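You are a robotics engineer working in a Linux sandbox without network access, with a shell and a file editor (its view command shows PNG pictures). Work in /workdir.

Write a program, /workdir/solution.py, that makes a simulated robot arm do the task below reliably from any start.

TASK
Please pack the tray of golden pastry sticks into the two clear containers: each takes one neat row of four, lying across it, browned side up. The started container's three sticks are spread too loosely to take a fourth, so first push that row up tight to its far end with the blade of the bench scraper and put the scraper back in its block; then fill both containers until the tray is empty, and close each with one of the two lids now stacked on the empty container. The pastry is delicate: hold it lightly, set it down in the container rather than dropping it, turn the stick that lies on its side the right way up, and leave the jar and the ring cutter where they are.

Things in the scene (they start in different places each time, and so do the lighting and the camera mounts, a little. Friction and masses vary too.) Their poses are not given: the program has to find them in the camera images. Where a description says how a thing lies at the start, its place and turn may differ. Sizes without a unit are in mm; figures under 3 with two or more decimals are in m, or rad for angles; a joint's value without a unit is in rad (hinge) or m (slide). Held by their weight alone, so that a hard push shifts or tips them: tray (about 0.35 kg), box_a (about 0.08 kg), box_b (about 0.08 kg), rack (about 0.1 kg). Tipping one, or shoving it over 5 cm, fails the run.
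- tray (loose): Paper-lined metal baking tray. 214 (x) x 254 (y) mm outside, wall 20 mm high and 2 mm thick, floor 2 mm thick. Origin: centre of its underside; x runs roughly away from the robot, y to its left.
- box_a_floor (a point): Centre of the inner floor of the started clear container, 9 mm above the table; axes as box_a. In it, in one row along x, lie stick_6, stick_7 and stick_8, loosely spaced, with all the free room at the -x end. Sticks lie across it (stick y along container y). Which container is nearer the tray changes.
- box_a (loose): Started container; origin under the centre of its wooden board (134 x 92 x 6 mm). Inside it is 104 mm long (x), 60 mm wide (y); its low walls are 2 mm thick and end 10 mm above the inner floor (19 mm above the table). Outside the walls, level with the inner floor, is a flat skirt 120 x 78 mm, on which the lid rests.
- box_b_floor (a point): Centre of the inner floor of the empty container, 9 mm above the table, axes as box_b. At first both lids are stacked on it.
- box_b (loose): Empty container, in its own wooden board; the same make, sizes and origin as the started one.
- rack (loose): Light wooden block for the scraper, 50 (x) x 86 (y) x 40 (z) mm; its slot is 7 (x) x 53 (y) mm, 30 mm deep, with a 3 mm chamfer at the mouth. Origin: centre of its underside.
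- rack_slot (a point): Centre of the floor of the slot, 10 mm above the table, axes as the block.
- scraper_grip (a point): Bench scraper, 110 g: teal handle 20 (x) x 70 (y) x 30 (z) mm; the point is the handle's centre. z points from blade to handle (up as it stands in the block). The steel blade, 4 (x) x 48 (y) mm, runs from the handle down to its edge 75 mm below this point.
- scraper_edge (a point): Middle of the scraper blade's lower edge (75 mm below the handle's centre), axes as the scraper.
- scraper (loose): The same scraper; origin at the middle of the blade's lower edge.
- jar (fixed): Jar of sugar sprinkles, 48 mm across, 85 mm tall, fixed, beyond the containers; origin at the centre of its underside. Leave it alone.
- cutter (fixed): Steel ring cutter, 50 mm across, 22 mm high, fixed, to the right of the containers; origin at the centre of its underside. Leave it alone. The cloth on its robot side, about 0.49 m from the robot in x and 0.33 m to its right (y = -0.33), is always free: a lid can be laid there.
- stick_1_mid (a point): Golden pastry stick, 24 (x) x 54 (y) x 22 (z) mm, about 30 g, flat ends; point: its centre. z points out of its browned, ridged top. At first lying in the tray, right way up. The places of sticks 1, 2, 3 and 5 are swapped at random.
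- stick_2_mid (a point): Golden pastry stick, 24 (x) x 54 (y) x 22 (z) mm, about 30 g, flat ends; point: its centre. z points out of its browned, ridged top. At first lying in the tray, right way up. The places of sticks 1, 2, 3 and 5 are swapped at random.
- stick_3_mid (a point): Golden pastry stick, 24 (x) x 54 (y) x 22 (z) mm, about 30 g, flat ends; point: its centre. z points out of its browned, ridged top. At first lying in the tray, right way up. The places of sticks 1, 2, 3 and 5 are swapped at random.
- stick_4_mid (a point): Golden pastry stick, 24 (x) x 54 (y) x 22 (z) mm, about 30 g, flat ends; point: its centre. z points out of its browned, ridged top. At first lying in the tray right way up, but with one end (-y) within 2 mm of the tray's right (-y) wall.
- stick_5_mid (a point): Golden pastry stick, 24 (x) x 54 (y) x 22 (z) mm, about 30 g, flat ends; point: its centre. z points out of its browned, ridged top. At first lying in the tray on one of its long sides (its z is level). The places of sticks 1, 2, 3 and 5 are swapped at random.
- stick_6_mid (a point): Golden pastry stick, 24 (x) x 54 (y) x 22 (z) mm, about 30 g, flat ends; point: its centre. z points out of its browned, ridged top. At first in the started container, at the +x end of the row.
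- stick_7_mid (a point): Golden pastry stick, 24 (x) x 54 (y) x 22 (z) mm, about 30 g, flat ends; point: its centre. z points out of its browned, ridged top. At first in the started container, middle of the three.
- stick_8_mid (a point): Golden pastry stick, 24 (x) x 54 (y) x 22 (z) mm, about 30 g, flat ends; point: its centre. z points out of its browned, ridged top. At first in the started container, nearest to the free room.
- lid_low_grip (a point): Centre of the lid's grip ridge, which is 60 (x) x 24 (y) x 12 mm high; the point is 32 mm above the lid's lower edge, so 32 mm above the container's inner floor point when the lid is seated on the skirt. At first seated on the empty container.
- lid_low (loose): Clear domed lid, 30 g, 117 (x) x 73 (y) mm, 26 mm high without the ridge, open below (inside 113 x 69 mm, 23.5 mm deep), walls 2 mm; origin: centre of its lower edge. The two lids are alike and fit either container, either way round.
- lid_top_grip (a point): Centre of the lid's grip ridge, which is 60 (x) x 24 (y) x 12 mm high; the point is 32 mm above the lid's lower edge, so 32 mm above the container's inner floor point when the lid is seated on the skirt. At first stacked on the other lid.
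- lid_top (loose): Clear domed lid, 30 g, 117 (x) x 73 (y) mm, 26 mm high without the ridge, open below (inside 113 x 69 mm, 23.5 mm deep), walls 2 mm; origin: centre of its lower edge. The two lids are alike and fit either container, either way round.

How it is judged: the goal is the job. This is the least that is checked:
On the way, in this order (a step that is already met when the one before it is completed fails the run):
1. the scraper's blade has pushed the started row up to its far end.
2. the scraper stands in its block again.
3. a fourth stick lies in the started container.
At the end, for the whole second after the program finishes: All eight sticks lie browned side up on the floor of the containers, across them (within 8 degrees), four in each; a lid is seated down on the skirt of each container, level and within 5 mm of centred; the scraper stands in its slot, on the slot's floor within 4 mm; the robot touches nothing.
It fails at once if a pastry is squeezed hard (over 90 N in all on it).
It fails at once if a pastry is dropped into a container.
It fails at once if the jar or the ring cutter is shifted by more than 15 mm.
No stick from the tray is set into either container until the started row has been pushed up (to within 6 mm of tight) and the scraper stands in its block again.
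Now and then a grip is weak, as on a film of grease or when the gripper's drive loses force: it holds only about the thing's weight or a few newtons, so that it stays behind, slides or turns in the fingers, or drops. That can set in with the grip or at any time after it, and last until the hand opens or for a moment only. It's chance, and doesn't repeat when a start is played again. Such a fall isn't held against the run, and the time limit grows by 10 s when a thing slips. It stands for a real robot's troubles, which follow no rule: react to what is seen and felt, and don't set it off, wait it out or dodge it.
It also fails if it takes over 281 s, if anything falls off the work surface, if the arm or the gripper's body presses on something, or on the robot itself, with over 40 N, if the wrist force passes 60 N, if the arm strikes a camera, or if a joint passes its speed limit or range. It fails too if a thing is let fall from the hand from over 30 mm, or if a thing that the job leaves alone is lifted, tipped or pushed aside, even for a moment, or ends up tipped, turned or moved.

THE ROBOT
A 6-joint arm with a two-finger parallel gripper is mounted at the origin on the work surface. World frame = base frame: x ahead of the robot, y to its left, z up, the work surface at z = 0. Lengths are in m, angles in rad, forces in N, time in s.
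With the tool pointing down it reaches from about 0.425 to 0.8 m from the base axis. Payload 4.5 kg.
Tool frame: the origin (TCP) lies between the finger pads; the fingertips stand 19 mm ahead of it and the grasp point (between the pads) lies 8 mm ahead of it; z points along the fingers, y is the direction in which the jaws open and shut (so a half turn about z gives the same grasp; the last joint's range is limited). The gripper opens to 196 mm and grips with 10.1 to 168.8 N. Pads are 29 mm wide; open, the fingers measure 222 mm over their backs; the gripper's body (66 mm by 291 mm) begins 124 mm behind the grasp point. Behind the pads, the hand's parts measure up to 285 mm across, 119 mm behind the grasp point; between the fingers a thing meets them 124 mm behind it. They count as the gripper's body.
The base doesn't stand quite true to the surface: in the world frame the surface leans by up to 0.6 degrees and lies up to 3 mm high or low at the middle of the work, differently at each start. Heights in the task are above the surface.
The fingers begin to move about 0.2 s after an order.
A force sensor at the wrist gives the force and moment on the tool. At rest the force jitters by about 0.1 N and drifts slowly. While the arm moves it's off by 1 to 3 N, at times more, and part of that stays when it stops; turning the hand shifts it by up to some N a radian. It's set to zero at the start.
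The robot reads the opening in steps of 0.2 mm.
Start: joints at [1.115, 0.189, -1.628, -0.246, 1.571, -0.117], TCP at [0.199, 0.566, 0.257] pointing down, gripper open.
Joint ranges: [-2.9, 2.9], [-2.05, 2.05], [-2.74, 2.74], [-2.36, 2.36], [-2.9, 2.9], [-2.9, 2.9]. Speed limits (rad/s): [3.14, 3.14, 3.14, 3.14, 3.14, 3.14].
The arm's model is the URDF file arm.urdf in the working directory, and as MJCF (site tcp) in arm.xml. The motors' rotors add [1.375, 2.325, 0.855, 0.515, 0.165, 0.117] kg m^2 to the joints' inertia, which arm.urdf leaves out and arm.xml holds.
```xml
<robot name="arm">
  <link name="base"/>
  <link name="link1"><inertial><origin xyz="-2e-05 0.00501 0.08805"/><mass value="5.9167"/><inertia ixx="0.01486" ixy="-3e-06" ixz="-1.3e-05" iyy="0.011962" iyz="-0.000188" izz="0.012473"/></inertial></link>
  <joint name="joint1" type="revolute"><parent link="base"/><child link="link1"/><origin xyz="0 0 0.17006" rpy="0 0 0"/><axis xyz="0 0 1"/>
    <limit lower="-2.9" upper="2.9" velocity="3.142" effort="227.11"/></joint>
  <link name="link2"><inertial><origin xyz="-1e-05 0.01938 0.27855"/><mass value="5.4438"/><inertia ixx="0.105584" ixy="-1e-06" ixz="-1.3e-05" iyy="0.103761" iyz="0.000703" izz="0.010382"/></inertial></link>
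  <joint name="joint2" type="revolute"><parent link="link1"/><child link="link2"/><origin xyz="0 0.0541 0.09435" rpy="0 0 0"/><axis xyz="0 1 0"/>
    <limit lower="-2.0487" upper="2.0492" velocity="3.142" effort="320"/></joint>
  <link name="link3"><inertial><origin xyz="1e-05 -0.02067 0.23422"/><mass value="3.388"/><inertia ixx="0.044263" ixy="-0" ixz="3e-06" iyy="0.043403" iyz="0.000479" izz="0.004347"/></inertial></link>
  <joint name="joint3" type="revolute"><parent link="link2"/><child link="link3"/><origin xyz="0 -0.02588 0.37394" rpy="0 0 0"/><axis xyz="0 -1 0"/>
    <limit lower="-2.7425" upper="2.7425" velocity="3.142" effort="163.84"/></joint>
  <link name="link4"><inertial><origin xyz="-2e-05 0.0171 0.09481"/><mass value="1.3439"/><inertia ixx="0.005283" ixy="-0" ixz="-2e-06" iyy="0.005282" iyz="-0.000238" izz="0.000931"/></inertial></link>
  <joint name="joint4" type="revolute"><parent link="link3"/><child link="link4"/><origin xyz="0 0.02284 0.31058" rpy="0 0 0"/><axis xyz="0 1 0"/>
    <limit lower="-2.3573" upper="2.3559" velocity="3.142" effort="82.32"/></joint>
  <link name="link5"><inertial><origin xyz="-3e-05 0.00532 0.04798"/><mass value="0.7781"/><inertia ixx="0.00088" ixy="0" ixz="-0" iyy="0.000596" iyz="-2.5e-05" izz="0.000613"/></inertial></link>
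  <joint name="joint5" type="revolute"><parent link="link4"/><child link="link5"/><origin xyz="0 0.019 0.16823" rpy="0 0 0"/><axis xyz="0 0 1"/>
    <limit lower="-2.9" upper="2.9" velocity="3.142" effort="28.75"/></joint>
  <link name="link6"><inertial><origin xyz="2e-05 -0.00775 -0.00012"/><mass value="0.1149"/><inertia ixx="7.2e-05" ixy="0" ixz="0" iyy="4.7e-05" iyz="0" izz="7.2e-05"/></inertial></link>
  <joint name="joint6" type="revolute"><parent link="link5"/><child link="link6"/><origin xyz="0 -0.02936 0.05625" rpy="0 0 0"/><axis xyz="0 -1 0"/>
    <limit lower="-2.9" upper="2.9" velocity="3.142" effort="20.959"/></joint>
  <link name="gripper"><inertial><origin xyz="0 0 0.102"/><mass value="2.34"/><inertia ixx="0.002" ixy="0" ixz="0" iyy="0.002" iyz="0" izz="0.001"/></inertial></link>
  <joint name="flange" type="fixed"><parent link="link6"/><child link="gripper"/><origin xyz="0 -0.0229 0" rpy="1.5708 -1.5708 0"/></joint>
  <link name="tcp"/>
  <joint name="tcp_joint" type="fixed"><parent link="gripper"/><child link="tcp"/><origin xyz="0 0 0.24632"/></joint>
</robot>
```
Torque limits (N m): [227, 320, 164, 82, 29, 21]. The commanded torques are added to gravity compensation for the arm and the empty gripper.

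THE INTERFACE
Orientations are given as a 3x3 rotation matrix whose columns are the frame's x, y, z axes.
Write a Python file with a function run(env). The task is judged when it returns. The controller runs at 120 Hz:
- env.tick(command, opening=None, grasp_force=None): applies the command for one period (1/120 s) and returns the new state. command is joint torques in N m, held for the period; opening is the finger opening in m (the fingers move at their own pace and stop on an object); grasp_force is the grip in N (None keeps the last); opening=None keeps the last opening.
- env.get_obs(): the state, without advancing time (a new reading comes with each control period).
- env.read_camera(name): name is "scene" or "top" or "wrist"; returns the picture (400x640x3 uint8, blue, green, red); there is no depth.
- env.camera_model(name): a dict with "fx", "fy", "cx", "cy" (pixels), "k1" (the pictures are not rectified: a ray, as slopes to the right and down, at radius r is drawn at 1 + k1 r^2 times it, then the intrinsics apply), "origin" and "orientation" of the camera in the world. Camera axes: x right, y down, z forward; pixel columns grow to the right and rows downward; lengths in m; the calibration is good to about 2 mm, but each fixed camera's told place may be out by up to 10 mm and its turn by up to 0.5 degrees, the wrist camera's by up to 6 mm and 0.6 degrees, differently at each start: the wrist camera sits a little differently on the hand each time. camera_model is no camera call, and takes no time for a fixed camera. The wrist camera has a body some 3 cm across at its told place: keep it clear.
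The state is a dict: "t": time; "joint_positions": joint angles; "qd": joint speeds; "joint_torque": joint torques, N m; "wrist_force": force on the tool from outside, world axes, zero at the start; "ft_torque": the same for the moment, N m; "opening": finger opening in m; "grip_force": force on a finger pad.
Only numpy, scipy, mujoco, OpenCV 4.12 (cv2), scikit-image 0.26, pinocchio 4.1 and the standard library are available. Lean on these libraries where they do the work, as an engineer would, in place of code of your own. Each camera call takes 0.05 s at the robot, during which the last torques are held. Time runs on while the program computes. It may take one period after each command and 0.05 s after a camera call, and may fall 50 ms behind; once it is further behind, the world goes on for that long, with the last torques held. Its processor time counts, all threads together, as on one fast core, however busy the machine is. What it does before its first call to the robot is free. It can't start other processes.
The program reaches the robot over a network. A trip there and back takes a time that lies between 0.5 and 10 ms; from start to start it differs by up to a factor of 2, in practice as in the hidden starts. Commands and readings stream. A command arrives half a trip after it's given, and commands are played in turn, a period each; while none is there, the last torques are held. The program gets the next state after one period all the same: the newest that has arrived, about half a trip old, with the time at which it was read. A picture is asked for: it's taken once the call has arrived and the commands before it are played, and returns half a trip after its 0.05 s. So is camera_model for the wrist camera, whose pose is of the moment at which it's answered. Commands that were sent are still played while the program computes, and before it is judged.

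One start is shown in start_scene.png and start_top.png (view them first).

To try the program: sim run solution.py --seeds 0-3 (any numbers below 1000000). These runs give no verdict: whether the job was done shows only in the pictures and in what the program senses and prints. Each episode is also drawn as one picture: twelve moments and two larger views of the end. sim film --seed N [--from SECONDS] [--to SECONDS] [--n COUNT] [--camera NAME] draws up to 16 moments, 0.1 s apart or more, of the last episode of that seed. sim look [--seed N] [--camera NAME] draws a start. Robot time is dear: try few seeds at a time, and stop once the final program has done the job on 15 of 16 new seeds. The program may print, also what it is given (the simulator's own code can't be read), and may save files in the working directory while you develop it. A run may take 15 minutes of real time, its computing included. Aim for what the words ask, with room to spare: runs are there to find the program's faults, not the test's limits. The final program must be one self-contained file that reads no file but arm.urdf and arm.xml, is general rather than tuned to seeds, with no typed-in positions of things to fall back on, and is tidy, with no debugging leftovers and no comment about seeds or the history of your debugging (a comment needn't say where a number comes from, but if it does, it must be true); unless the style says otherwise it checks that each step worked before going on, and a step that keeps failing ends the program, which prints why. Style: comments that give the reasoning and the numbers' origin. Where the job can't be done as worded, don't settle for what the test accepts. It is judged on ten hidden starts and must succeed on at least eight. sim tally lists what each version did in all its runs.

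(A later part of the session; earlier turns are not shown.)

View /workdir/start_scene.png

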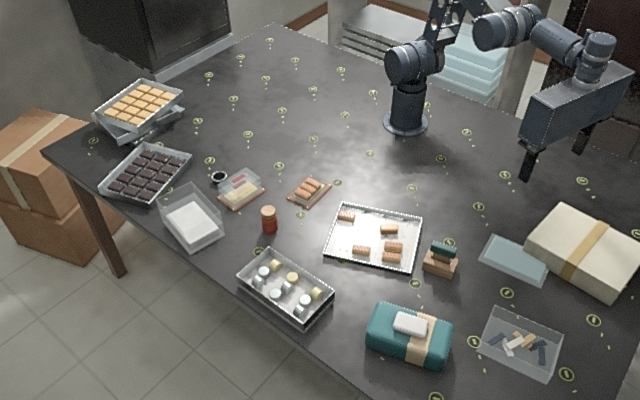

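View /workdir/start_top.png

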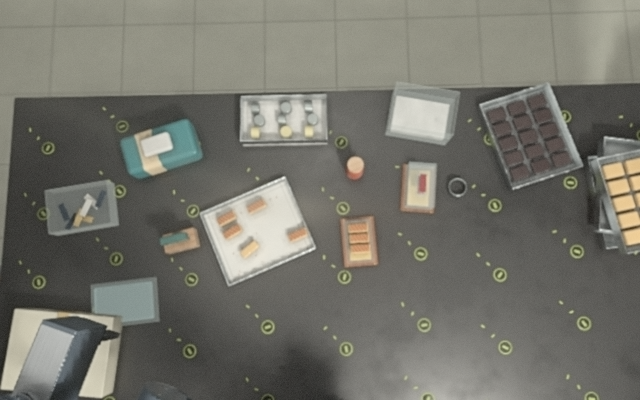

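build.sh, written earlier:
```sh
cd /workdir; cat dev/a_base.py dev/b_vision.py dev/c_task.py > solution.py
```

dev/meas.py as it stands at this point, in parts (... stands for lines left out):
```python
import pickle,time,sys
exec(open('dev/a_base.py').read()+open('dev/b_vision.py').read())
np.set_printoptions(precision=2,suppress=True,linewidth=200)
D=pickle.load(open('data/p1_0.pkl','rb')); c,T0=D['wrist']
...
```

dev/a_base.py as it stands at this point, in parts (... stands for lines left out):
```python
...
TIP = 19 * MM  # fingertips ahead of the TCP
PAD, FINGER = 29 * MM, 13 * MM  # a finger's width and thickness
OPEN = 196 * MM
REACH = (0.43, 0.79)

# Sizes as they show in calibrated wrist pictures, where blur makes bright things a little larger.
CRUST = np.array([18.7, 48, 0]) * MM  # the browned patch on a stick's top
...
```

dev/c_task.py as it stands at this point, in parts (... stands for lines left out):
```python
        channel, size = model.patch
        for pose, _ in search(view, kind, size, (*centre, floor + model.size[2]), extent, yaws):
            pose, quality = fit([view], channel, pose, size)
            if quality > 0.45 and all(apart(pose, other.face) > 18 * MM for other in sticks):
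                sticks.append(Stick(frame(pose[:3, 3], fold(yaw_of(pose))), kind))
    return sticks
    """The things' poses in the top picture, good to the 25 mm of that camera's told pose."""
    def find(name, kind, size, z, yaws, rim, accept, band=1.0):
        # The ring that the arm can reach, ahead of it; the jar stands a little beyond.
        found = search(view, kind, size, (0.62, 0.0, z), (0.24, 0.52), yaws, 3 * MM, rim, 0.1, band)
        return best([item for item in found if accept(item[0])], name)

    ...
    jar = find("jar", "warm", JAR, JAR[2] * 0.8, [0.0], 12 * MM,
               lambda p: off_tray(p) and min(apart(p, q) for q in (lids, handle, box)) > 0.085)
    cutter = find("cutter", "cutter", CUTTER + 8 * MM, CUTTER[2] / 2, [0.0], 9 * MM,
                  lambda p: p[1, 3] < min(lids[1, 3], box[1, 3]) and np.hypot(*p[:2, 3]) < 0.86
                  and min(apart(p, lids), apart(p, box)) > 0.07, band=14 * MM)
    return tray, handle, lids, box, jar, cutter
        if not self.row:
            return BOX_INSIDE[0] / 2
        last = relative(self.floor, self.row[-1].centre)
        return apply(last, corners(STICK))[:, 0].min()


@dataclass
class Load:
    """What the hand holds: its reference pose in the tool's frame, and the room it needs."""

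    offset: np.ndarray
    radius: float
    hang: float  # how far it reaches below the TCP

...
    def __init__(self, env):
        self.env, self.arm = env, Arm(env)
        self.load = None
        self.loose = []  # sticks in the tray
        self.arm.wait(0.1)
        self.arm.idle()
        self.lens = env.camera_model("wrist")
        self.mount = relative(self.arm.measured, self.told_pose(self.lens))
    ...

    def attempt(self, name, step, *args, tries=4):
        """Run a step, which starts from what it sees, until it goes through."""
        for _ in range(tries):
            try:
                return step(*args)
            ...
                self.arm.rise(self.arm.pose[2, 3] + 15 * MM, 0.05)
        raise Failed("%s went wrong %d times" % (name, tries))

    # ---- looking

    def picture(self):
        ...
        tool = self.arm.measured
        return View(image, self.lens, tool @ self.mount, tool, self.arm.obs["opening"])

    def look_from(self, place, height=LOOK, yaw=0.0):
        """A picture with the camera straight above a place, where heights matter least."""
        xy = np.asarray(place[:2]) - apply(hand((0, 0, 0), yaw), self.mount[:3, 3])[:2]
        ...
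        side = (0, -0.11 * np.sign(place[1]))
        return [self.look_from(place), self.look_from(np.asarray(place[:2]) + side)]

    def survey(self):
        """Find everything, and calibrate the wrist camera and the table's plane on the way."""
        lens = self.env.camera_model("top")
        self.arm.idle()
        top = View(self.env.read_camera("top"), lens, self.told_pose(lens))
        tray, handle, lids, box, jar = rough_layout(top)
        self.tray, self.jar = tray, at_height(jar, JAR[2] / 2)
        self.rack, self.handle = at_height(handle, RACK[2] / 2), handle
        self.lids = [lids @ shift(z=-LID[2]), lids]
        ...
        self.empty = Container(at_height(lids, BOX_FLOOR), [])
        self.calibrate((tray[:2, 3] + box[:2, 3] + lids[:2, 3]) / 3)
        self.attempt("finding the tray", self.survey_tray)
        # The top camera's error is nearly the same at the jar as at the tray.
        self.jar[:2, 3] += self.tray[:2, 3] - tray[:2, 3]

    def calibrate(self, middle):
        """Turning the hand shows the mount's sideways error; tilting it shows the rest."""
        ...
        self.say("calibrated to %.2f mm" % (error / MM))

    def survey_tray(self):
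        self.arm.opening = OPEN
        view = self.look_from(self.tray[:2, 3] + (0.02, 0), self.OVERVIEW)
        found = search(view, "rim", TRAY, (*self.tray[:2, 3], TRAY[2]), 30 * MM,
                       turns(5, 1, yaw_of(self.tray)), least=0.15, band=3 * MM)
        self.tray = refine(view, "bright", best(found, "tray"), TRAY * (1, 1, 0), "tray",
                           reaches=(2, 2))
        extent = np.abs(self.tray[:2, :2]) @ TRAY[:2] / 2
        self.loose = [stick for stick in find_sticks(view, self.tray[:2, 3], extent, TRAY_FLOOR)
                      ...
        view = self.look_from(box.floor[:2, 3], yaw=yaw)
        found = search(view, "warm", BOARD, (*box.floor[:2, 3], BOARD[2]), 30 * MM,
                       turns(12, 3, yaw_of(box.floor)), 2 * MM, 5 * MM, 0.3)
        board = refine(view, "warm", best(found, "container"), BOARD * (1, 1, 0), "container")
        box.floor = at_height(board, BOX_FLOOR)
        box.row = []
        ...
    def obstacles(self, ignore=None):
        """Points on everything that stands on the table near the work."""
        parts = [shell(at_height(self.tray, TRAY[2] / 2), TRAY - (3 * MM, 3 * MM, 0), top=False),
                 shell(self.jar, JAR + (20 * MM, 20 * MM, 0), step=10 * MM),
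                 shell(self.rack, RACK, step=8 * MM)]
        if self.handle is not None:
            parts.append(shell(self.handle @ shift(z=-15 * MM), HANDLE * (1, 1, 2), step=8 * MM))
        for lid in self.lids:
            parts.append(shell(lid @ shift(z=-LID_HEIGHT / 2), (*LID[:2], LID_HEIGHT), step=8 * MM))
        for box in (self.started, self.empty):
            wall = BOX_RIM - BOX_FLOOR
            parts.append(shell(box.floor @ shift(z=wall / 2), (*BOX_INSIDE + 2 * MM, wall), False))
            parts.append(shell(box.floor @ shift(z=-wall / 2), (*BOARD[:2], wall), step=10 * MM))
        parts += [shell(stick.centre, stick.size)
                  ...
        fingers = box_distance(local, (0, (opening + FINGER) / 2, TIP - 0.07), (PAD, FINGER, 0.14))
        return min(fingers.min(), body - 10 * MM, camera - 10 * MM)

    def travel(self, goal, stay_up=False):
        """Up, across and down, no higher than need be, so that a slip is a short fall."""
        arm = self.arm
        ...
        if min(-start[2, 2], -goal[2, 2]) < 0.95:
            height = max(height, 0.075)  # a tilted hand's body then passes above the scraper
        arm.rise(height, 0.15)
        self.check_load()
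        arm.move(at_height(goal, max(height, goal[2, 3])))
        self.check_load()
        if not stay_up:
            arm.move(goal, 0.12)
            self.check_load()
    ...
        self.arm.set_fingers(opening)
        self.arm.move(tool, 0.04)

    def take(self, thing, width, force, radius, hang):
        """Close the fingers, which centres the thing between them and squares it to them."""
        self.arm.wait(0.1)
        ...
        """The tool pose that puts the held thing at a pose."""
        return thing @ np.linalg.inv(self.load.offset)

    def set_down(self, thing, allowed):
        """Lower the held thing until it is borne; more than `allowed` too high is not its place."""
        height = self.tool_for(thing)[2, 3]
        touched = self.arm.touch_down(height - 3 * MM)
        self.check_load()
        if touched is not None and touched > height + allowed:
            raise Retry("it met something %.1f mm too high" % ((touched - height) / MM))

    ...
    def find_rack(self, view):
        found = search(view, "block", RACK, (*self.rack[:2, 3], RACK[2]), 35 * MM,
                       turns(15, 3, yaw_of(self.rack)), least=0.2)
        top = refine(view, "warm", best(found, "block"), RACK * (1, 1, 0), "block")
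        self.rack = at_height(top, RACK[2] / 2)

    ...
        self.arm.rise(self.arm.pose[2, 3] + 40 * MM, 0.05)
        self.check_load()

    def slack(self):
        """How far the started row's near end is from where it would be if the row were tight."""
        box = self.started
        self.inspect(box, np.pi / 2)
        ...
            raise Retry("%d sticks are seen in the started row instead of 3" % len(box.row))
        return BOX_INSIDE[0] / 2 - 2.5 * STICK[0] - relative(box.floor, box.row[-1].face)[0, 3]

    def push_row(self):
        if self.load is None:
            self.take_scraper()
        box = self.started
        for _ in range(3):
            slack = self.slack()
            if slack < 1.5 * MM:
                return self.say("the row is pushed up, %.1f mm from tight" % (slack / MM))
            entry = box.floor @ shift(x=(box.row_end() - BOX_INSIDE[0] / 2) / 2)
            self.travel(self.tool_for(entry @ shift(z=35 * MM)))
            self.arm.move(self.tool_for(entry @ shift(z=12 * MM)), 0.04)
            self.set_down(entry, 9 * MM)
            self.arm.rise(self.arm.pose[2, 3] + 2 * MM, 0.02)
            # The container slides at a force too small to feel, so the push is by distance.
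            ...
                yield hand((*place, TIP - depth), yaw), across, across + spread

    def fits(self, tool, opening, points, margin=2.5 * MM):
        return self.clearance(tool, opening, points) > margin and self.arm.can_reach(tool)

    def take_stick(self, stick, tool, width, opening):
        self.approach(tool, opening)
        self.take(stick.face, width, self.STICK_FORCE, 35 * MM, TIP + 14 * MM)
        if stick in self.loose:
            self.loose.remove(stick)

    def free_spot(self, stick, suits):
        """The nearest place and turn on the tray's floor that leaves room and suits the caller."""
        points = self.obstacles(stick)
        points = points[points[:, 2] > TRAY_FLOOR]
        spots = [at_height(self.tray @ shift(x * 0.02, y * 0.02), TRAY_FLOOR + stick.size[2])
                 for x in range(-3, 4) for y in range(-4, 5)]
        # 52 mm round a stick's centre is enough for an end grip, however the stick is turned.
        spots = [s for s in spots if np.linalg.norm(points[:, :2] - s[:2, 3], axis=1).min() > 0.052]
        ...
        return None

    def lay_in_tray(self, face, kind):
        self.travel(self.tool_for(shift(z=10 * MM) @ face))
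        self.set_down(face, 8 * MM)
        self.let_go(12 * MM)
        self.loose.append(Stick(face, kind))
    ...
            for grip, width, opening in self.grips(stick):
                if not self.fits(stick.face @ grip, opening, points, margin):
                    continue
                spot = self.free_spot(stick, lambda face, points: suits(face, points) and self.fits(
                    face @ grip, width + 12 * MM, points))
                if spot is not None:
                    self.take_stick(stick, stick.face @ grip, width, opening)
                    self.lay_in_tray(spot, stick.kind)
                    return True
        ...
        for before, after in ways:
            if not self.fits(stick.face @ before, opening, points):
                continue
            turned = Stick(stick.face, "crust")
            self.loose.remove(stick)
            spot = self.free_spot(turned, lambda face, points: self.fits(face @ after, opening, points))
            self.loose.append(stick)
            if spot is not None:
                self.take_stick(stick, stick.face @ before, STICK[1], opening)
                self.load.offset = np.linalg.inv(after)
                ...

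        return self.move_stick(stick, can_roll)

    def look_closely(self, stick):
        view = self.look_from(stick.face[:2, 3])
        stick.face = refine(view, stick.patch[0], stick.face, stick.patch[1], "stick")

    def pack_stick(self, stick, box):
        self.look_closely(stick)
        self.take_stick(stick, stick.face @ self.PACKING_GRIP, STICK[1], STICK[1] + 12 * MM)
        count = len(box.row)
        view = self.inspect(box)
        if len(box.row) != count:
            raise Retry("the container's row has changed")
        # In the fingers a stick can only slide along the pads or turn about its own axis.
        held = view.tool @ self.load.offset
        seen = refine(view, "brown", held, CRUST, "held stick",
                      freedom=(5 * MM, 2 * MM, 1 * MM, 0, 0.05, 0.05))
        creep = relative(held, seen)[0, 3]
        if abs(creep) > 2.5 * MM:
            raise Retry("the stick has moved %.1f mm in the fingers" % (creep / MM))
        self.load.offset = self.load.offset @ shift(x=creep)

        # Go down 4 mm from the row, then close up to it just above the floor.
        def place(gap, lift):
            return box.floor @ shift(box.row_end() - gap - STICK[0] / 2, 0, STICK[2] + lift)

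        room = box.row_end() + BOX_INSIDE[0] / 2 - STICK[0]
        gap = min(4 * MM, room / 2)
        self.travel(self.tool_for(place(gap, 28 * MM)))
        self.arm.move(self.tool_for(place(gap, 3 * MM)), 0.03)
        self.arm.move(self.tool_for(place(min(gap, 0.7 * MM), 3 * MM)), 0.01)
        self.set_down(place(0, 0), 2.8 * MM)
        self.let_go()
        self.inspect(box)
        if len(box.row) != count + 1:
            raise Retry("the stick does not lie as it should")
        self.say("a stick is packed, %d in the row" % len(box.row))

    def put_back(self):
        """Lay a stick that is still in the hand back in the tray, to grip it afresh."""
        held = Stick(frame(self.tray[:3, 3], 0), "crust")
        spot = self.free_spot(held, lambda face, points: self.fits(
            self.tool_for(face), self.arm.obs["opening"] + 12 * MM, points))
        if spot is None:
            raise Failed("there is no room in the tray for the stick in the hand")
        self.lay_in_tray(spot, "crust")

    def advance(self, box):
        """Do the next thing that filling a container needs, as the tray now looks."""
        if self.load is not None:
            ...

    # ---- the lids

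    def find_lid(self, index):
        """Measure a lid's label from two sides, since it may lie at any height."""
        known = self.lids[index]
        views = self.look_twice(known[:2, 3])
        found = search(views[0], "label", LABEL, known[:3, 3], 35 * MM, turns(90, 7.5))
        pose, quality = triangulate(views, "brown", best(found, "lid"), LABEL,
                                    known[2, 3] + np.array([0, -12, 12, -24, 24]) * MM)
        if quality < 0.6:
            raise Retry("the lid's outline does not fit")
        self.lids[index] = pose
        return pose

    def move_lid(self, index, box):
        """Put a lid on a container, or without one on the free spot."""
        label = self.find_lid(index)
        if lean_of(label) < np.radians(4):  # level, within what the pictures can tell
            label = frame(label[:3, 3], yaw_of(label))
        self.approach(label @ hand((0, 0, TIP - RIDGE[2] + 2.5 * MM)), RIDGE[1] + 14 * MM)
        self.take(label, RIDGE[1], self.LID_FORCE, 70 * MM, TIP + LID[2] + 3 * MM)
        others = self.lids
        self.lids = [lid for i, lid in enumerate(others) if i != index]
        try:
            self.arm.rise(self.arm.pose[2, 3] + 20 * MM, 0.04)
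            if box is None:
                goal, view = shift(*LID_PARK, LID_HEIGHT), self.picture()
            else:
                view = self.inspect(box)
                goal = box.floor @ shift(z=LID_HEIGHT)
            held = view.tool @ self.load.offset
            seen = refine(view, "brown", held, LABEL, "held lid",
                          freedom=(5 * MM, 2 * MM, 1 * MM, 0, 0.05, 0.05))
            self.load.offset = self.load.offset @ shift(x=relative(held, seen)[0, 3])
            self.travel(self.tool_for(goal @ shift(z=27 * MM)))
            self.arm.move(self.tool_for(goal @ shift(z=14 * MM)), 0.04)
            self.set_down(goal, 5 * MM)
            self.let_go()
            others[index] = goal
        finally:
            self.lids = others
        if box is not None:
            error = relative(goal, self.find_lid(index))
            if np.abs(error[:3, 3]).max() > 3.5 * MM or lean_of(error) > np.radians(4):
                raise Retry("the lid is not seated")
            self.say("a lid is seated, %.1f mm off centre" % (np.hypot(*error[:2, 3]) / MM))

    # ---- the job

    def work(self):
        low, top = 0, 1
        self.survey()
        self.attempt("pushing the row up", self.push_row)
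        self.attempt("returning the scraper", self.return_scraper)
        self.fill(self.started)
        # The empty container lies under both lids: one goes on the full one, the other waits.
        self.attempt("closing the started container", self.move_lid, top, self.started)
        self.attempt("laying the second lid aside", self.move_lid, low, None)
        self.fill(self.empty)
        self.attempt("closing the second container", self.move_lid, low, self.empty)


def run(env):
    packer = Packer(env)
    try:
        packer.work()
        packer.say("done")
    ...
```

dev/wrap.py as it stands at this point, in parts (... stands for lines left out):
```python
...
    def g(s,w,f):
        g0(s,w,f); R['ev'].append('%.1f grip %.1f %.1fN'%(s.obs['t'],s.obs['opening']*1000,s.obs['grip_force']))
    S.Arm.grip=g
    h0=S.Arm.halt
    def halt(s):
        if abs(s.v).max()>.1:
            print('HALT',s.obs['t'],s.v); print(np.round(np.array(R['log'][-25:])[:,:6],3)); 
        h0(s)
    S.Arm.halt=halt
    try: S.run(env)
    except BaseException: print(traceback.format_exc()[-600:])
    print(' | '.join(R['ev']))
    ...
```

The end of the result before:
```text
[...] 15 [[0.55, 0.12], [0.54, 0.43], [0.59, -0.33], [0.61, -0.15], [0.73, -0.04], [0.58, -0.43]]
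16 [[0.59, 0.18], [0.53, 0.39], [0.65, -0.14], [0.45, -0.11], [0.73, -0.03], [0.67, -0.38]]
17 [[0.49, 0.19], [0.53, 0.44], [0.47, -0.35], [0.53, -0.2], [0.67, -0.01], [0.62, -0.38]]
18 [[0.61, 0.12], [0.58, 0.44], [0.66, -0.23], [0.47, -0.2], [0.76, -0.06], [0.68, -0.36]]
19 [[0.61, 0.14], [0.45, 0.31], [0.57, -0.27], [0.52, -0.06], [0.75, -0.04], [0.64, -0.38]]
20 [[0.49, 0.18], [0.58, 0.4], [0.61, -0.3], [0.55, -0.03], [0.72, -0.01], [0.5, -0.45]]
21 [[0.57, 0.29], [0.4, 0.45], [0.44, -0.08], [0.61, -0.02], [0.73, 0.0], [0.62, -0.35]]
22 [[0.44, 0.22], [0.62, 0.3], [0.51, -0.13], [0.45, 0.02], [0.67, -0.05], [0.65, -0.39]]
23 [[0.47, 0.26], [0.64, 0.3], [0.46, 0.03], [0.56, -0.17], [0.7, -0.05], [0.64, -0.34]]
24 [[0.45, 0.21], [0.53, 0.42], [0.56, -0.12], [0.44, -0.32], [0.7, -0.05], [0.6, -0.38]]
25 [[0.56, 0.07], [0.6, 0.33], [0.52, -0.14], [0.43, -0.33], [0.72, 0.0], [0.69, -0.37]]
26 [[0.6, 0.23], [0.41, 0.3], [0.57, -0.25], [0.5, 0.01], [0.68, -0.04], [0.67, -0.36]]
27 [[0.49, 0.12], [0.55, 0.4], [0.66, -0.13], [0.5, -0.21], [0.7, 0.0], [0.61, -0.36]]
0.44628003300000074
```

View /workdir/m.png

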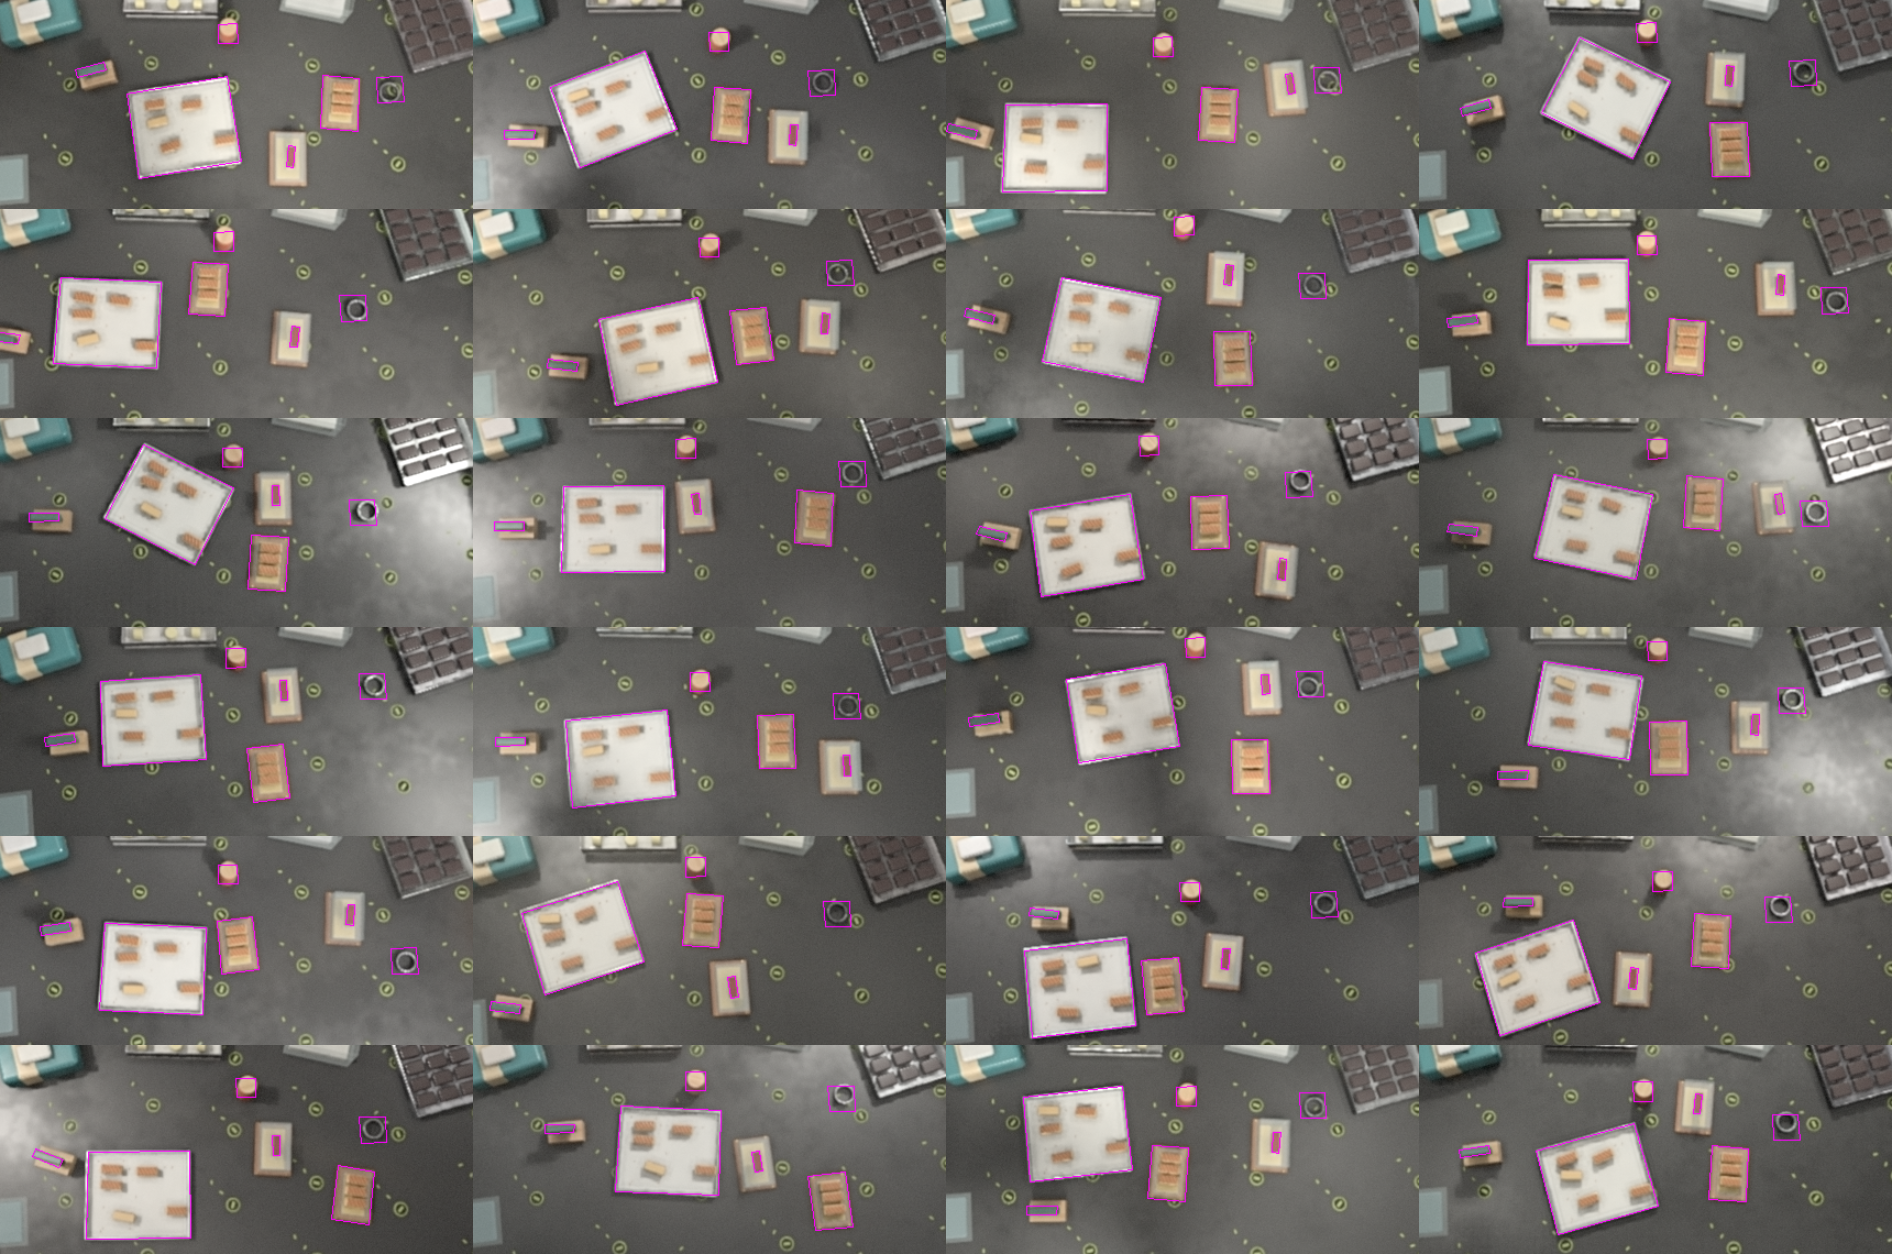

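```bash
cd /workdir; python3 - <<'EOF'
def sub(s,a,b):
    assert s.count(a)==1,(s.count(a),a); return s.replace(a,b)
def between(s,a,b,new):
    i=s.index(a); j=s.index(b,i); return s[:i]+new+s[j:]
a=open('dev/a_base.py').read()
a=sub(a,"REACH = (0.43, 0.79)\n","")
open('dev/a_base.py','w').write(a)
c=open('dev/c_task.py').read()
c=sub(c,"(0.24, 0.52)","(0.26, 0.6)")
c=sub(c,"p[1, 3] < min(lids[1, 3], box[1, 3]) and","p[1, 3] < min(lids[1, 3], box[1, 3]) + 0.08 and")
c=sub(c,"""            if quality > 0.45 and all(""","""            if quality > 0.55 and all(""")
c=sub(c,'''        return apply(last, corners(STICK))[:, 0].min()
''','''        return apply(last, corners(STICK))[:, 0].min()

    def slack(self):
        """How far the row's last stick is from where it would lie if the row were tight."""
        if not self.row:
            return 0.0
        tight = BOX_INSIDE[0] / 2 - (len(self.row) - 0.5) * STICK[0]
        return tight - relative(self.floor, self.row[-1].face)[0, 3]
''')
c=sub(c,'''        self.loose = []  # sticks in the tray
''','''        self.loose = []  # sticks in the tray
        self.wary = False  # set by a mishap, after which a stick may lie aslant
''')
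c=between(c,"        for _ in range(tries):","    # ---- looking",'''        for count in range(tries):
            try:
                if count:
                    self.arm.rise(self.arm.pose[2, 3] + 15 * MM, 0.05)  # away from any contact
                return step(*args)
            except Retry as trouble:
                self.say("%s: %s" % (name, trouble))
                self.wary = True
                if self.arm.held_width is None:
                    self.load = None
        raise Failed("%s went wrong %d times" % (name, tries))

''')
c=sub(c,"tries=4):","tries=5):")
c=between(c,"    def look_from(","    def survey(self)",'''    def look_from(self, place, height=LOOK, yaw=0.0, opening=0.13):
        """A picture with the camera straight above a place, where heights matter least."""
        xy = np.asarray(place[:2]) - apply(hand((0, 0, 0), yaw), self.mount[:3, 3])[:2]
        radius = np.clip(np.hypot(*xy), 0.35, 0.78)
        # Close to the base the hand has to be higher, or the elbow would fold too far.
        goal = hand((*xy * radius / np.hypot(*xy), max(height, 0.53 - radius)), yaw)
        self.cross(goal, None if self.load else opening)
        return self.picture()

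    def look_twice(self, place):
        """From above, and from about 100 mm away, which gives heights."""
        aside = np.asarray(place[:2]) + (0.06, -0.085 * np.sign(place[1]))
        return [self.look_from(place, opening=OPEN), self.look_from(aside, opening=OPEN)]

''')
c=sub(c,"tray, handle, lids, box, jar = rough","tray, handle, lids, box, jar, cutter = rough")
c=sub(c,"self.tray, self.jar = tray, at_height(jar, JAR[2] / 2)","self.tray, self.jar, self.cutter = tray, at_height(jar, JAR[2] / 2), cutter")
c=sub(c,'''at the jar as at the tray.
        self.jar[:2, 3] += self.tray[:2, 3] - tray[:2, 3]
''','''everywhere; the tray shows what it is.
        for pose in (self.jar, self.cutter, self.rack, self.handle, self.started.floor,
                     self.empty.floor, *self.lids):
            pose[:2, 3] += self.tray[:2, 3] - tray[:2, 3]
''')
c=sub(c,'''        self.arm.opening = OPEN
        view = self.look_from(self.tray[:2, 3] + (0.02, 0), self.OVERVIEW)
        found = search(view, "rim", TRAY,''','''        view = self.look_from(self.tray[:2, 3] + (0.02, 0), self.OVERVIEW, opening=OPEN)
        found = search(view, "rim", TRAY_TOP,''')
c=sub(c,"band=3 * MM)","band=5 * MM)")
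c=sub(c,'''TRAY * (1, 1, 0), "tray",
                           reaches=(2, 2))''','''TRAY_TOP, "tray", reaches=(3, 2))''')
c=sub(c,"BOARD * (1, 1, 0)","BOARD_TOP"); c=sub(c,"RACK * (1, 1, 0)","RACK_TOP")
c=sub(c,'''                 shell(self.jar, JAR + (20 * MM, 20 * MM, 0), step=10 * MM),
''','''                 shell(self.jar, JAR + (20 * MM, 20 * MM, 0), step=10 * MM),
                 shell(self.cutter, CUTTER + (20 * MM, 20 * MM, 0), step=10 * MM),
''')
c=sub(c,'''        for lid in self.lids:
            parts.append(shell(lid @ shift(z=-LID_HEIGHT / 2), (*LID[:2], LID_HEIGHT), step=8 * MM))
''','''        for lid in self.lids:
            if lid is not None:
                parts.append(shell(lid @ shift(z=-RIDGE[2] / 2), RIDGE))
                parts.append(shell(lid @ shift(z=-RIDGE[2] - LID[2] / 2), LID, step=8 * MM))
''')
c=between(c,"    def travel(","    def take(self",'''    def cross(self, goal, opening=None):
        """Up and across to above the goal, no higher than need be, so that a slip is a short fall."""
        arm = self.arm
        arm.idle()
        radius, hang = max(opening or 0, arm.obs["opening"]) / 2 + FINGER + PAD / 2, TIP
        if self.load is not None:
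            radius, hang = max(radius, self.load.radius), self.load.hang
        start = arm.pose
        points, way = self.obstacles(), goal[:2, 3] - start[:2, 3]
        along = np.clip((points[:, :2] - start[:2, 3]) @ way / (way @ way + 1e-12), 0, 1)
        near = np.linalg.norm(points[:, :2] - start[:2, 3] - along[:, None] * way, axis=1)
        height = points[near < radius + 12 * MM, 2].max(initial=STICK[0]) + hang + 12 * MM
        if min(-start[2, 2], -goal[2, 2]) < 0.95:
            height = max(height, 0.075)  # a slanted hand's body then passes above the scraper
        arm.rise(height, 0.15)
        if opening is not None:
            arm.opening = opening
        arm.move(at_height(goal, max(height, goal[2, 3])))
        if opening is not None:
            arm.set_fingers(opening)

    def travel(self, goal, opening=None):
        self.cross(goal, opening)
        self.arm.move(goal, 0.12)

    # ---- holding

    def approach(self, tool, opening):
        """Bring the open fingers down around a thing; slowly where they could meet it."""
        self.travel(shift(z=30 * MM) @ tool, opening)
        self.arm.move(tool, 0.04)

''')
c=sub(c,'''        self.check_load()
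        if touched''','''        if touched''')
c=sub(c,'''0.05)
        self.check_load()
''','''0.05)
''')
c=between(c,"    def slack(self):\n        \"\"\"How far the started","            entry = box","""    def push_row(self):
        if self.load is not None:
            self.return_scraper()  # it may have shifted in the fingers: grip it afresh
        self.take_scraper()
        box = self.started
        for _ in range(3):
            self.inspect(box, np.pi / 2)
            if len(box.row) != 3:
                raise Retry("%d sticks are seen in the started row instead of 3" % len(box.row))
            if box.slack() < 1.5 * MM:
                return self.say("the row is pushed up, %.1f mm from tight" % (box.slack() / MM))
""")
c=sub(c,'''        return self.clearance(tool, opening, points) > margin and self.arm.can_reach(tool)
''','''        tips = apply(tool, corners(np.array([PAD, opening + 2 * FINGER, 0])) + (0, 0, TIP))
        return (tips[:, 2].min() > TRAY_FLOOR + 1 * MM
                and self.clearance(tool, opening, points) > margin and self.arm.can_reach(tool))
''')
c=sub(c,'''        if stick in self.loose:
            self.loose.remove(stick)
''','''        for sticks in (self.loose, self.started.row, self.empty.row):
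            if stick in sticks:
                sticks.remove(stick)
''')
c=sub(c,'''    def free_spot(self, stick, suits):
        """The nearest place and turn on the tray's floor that leaves room and suits the caller."""
        points = self.obstacles(stick)
        points = points[points[:, 2] > TRAY_FLOOR]
        spots = [at_height(self.tray @ shift(x * 0.02, y * 0.02), TRAY_FLOOR + stick.size[2])
''','''    def free_spot(self, stick, kind, suits):
        """The nearest pose on the tray's floor, with a kind of face up, that suits the caller."""
        points = self.obstacles(stick)
        height = TRAY_FLOOR + Stick(stick.face, kind).size[2]
        spots = [at_height(self.tray @ shift(x * 0.02, y * 0.02), height)
''')
c=sub(c,'''shift(z=10 * MM) @ face))
        self.set_down(face, 8 * MM)''','''shift(z=12 * MM) @ face))
        self.set_down(face, np.inf)  # the spot is bare, so whatever bears the stick is the floor''')
c=sub(c,'''                spot = self.free_spot(stick, lambda face, points: suits(face, points) and self.fits(
                    face @ grip, width + 12 * MM, points))
''','''                spot = self.free_spot(stick, stick.kind, lambda face, points: (
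                    self.fits(face @ grip, width + 12 * MM, points) and suits(face, points)))
''')
c=between(c,"            turned = Stick","            if spot is not None:\n                self.take_stick(stick, stick.face @ before",'''            spot = self.free_spot(stick, "crust",
                                  lambda face, points: self.fits(face @ after, opening, points))
''')
c=between(c,"    def look_closely(","        self.take_stick(stick, stick.face @ self.PACKING",'''    def look_closely(self, stick):
        """Measure a stick from straight above; returns whether it lies flat on the tray's floor."""
        channel, size = stick.patch
        if self.wary:
            views = self.look_twice(stick.face[:2, 3])
            face, quality = triangulate(views, channel, stick.face, size,
                                        stick.face[2, 3] + np.array([0, 10, 20]) * MM)
            if quality > 0.55 and (lean_of(face) > np.radians(12)
                                   or abs(face[2, 3] - stick.face[2, 3]) > 6 * MM):
                stick.face = face
                return False
        else:
            views = [self.look_from(stick.face[:2, 3])]
        stick.face = refine(views[0], channel, stick.face, size, "stick")
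        return True

    def find_stray(self, box):
        """Look for a stick that is neither flat in the tray nor in a row."""
        known = [stick.face for stick in self.loose + self.started.row + self.empty.row]
        places = [box.floor, self.tray]
        if self.arm.lost_at is not None:
            places = [self.arm.lost_at, *places, shift(x=-0.1) @ self.arm.lost_at]
        heights = np.arange(22, 90, 11) * MM  # from on the table to on the stacked lids
        for place in places:
            views, strays = self.look_twice(place[:2, 3]), []
            for kind in ("crust", "dough"):
                channel, size = Stick(place, kind).patch
                for pose, _ in search(views[0], kind, size, (*place[:2, 3], 0.028), (0.12, 0.15),
                                      turns(90, 7.5), 2 * MM, least=0.3):
                    if any(apart(pose, face) < 4 * MM for face in known):
                        continue
                    face, quality = triangulate(views, channel, pose, size, heights)
                    # Boards and container floors have like colours, but lie lower than any stick.
                    if quality > 0.55 and face[2, 3] > 17 * MM and all(
                            np.linalg.norm((face - other)[:3, 3]) > 15 * MM for other in known):
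                        strays.append((quality, Stick(face, kind)))
            if strays:
                return max(strays, key=lambda item: item[0])[1]
        raise Retry("a stick is missing and not to be found")

    def pack_stick(self, stick, box):
''')
c=between(c,"        held = Stick(frame(self.tray","        if spot is None:\n            raise Failed(\"there",'''        spot = self.free_spot(Stick(self.tray, "crust"), "crust", lambda face, points: self.fits(
            self.tool_for(face), self.arm.obs["opening"] + 12 * MM, points))
''')
c=between(c,"    def advance(","    def fill(",'''    def fetch(self, stick):
        """Bring a stick that lies where it should not to the tray."""
        if not self.move_stick(stick):
            raise Retry("there is no room for the fingers at a stray stick")
        self.say("a stray stick is back in the tray")

    def advance(self, box):
        """Do the next thing that filling a container needs, as things now look."""
        if self.load is not None:
            self.put_back()
        if self.wary:
            self.inspect(box)  # a stick may have fallen into it
        if len(box.row) == 4:
            return None
        self.survey_tray()
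        if len(self.loose) + len(self.started.row) + len(self.empty.row) < 8:
            self.fetch(self.find_stray(box))
            return self.inspect(box)
        if box.slack() > 4.5 * MM:  # it takes more than half of the 8 mm that a full row has spare
            return self.fetch(box.row[-1])
        room = {stick: self.clearance(stick.face @ self.PACKING_GRIP, STICK[1] + 12 * MM,
                                      self.obstacles(stick))
                for stick in self.loose if stick.kind == "crust"}
        if room and max(room.values()) > 2.5 * MM:
            stick = max(room, key=room.get)
            return self.pack_stick(stick, box) if self.look_closely(stick) else self.fetch(stick)
        # Sticks that are hemmed in come before those that need turning, which takes more room.
        for stick in sorted(self.loose, key=lambda s: s.kind):
            if not self.look_closely(stick):
                return self.fetch(stick)
            if self.move_stick(stick) if stick.kind == "crust" else self.turn_stick(stick):
                return self.say("a stick with its %s up is laid afresh" % stick.kind)
        raise Retry("no stick in the tray can be gripped")

''')
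c=sub(c,'''        self.say("a stick is packed''','''        self.wary = False
        self.say("a stick is packed''')
c=between(c,"    def find_lid(","    # ---- the job",'''    def find_lid(self, index):
        """Measure a lid's label from two sides, since it may lie at any height."""
        known, other = self.lids[index], self.lids[1 - index]
        if known is None:  # it slipped out of the fingers
            known = at_height(self.arm.lost_at, BOX_FLOOR + LID_HEIGHT)
        views = self.look_twice(known[:2, 3])
        found = search(views[0], "label", LABEL, known[:3, 3], 0.11, turns(90, 7.5), 2 * MM)
        for pose, _ in sorted(found, key=lambda item: apart(item[0], known)):
            pose, quality = triangulate(views, "brown", pose, LABEL, np.arange(38, 90, 12) * MM)
            if quality > 0.6 and np.linalg.norm((pose - other)[:3, 3]) > 14 * MM:
                self.lids[index] = pose @ frame((0, 0, 0), fold(yaw_of(pose)) - yaw_of(pose))
                return self.lids[index]
        raise Retry("the lid is not to be seen")

    def take_lid(self, index):
        label = self.find_lid(index)
        if lean_of(label) < np.radians(4):  # level, within what the pictures can tell
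            label = frame(label[:3, 3], yaw_of(label))
        # The fingertips stop 2.5 mm above the lid's dome.
        self.approach(label @ hand((0, 0, TIP - RIDGE[2] + 2.5 * MM)), RIDGE[1] + 14 * MM)
        self.take(label, RIDGE[1], self.LID_FORCE, 70 * MM,
                  TIP + LID[2] + 3 * MM + 70 * MM * np.sin(lean_of(label)))
        self.lids[index] = None
        self.arm.rise(self.arm.pose[2, 3] + 20 * MM, 0.04)

    def lower_lid(self, index, goal, allowed):
        self.travel(self.tool_for(goal @ shift(z=27 * MM)))
        self.arm.move(self.tool_for(goal @ shift(z=14 * MM)), 0.04)
        self.set_down(goal, allowed)
        self.lids[index] = goal
        self.let_go()

    def park_lid(self, index):
        """Lay a lid on the bare table. The suggested spot can be taken, so: as near to it as fits."""
        if self.load is None:
            self.take_lid(index)
        self.arm.idle()
        points = self.obstacles()[:, :2]
        spots = [LID_PARK + (x * 0.02, y * 0.02) for x in range(-8, 4) for y in range(-7, 16)]
        for spot in sorted(spots, key=lambda s: np.linalg.norm(s - LID_PARK)):
            if np.hypot(*spot) > 0.45 and box_distance(points, spot, LID[:2]).min() > 22 * MM:
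                return self.lower_lid(index, shift(*spot, LID_HEIGHT), np.inf)
        raise Failed("there is no bare spot for a lid")

    def close(self, box, index):
        if self.load is not None:
            self.park_lid(index)  # it may have shifted in the fingers: grip it afresh
        self.take_lid(index)
        view = self.inspect(box)
        if len(box.row) != 4:
            raise Retry("%d sticks are seen in the container instead of 4" % len(box.row))
        creep = self.creep(view, LABEL, "held lid")
        self.load.offset = self.load.offset @ shift(x=creep)
        # A lid that stands on the container's wall instead of its skirt is 10 mm too high.
        goal = box.floor @ shift(z=LID_HEIGHT)
        self.lower_lid(index, goal, 5 * MM)
        error = relative(goal, self.find_lid(index))
        if np.abs(error[:3, 3]).max() > 3.5 * MM or lean_of(error) > np.radians(4):
            raise Retry("the lid is not seated")
        self.wary = False
        self.say("a lid is seated, %.1f mm off centre" % (np.hypot(*error[:2, 3]) / MM))

''')
c=between(c,"        # In the fingers a stick can only","        if abs(creep) > 2.5",'''        creep = self.creep(view, CRUST, "held stick")
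''')
c=sub(c,'''    def set_down(self''','''    def creep(self, view, patch, name):
        """How far the held thing has moved along the pads, the one way that it easily can."""
        held = view.tool @ self.load.offset
        seen = refine(view, "brown", held, patch, name,
                      freedom=(5 * MM, 2 * MM, 1 * MM, 0, 0.05, 0.05))
        return relative(held, seen)[0, 3]

    def set_down(self''')
c=sub(c,"self.move_lid, top, self.started","self.close, self.started, top")
c=sub(c,"self.move_lid, low, None","self.park_lid, low")
c=sub(c,"self.move_lid, low, self.empty","self.close, self.empty, low")
open('dev/c_task.py','w').write(c)
w=open('dev/wrap.py').read()
w=between(w,"    h0=S.Arm.halt","    try: S.run",'''    c0=S.Packer.creep
    def cr(s,*a):
        c=c0(s,*a); R['ev'].append('creep %.1f'%(c*1000)); return c
    S.Packer.creep=cr
''')
open('dev/wrap.py','w').write(w)
EOF
sh dev/build.sh; time sim run dev/wrap.py --seeds 0
```

```text
seed 0: ran (31.6 s, 1.24 s of it while the program computed)
  peaks (forces smoothed over 0.04 s; joint_speed as a share of its limit): {'wrist_N': 6.71, 'joint_speed': 0.63}
  printed:
     11.6 s  calibrated to 0.39 mm
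     21.2 s  pushing the row up: 2 sticks are seen in the started row instead of 3
     27.2 s  pushing the row up: it met something 23.2 mm too high
     28.5 s  pushing the row up: the block is not to be seen
     29.3 s  pushing the row up: the block is not to be seen
     30.1 s  pushing the row up: the block is not to be seen
     30.1 s  stopped: pushing the row up went wrong 5 times
    17.1 grip 19.7 45.0N | 27.2 touch 23.19
    data/r_26302_603.pkl
seed 0 drawn, picture: /workdir/pics/film_7_0.png
1 run

real	0m27.444s
user	0m0.018s
sys	0m0.007s
```

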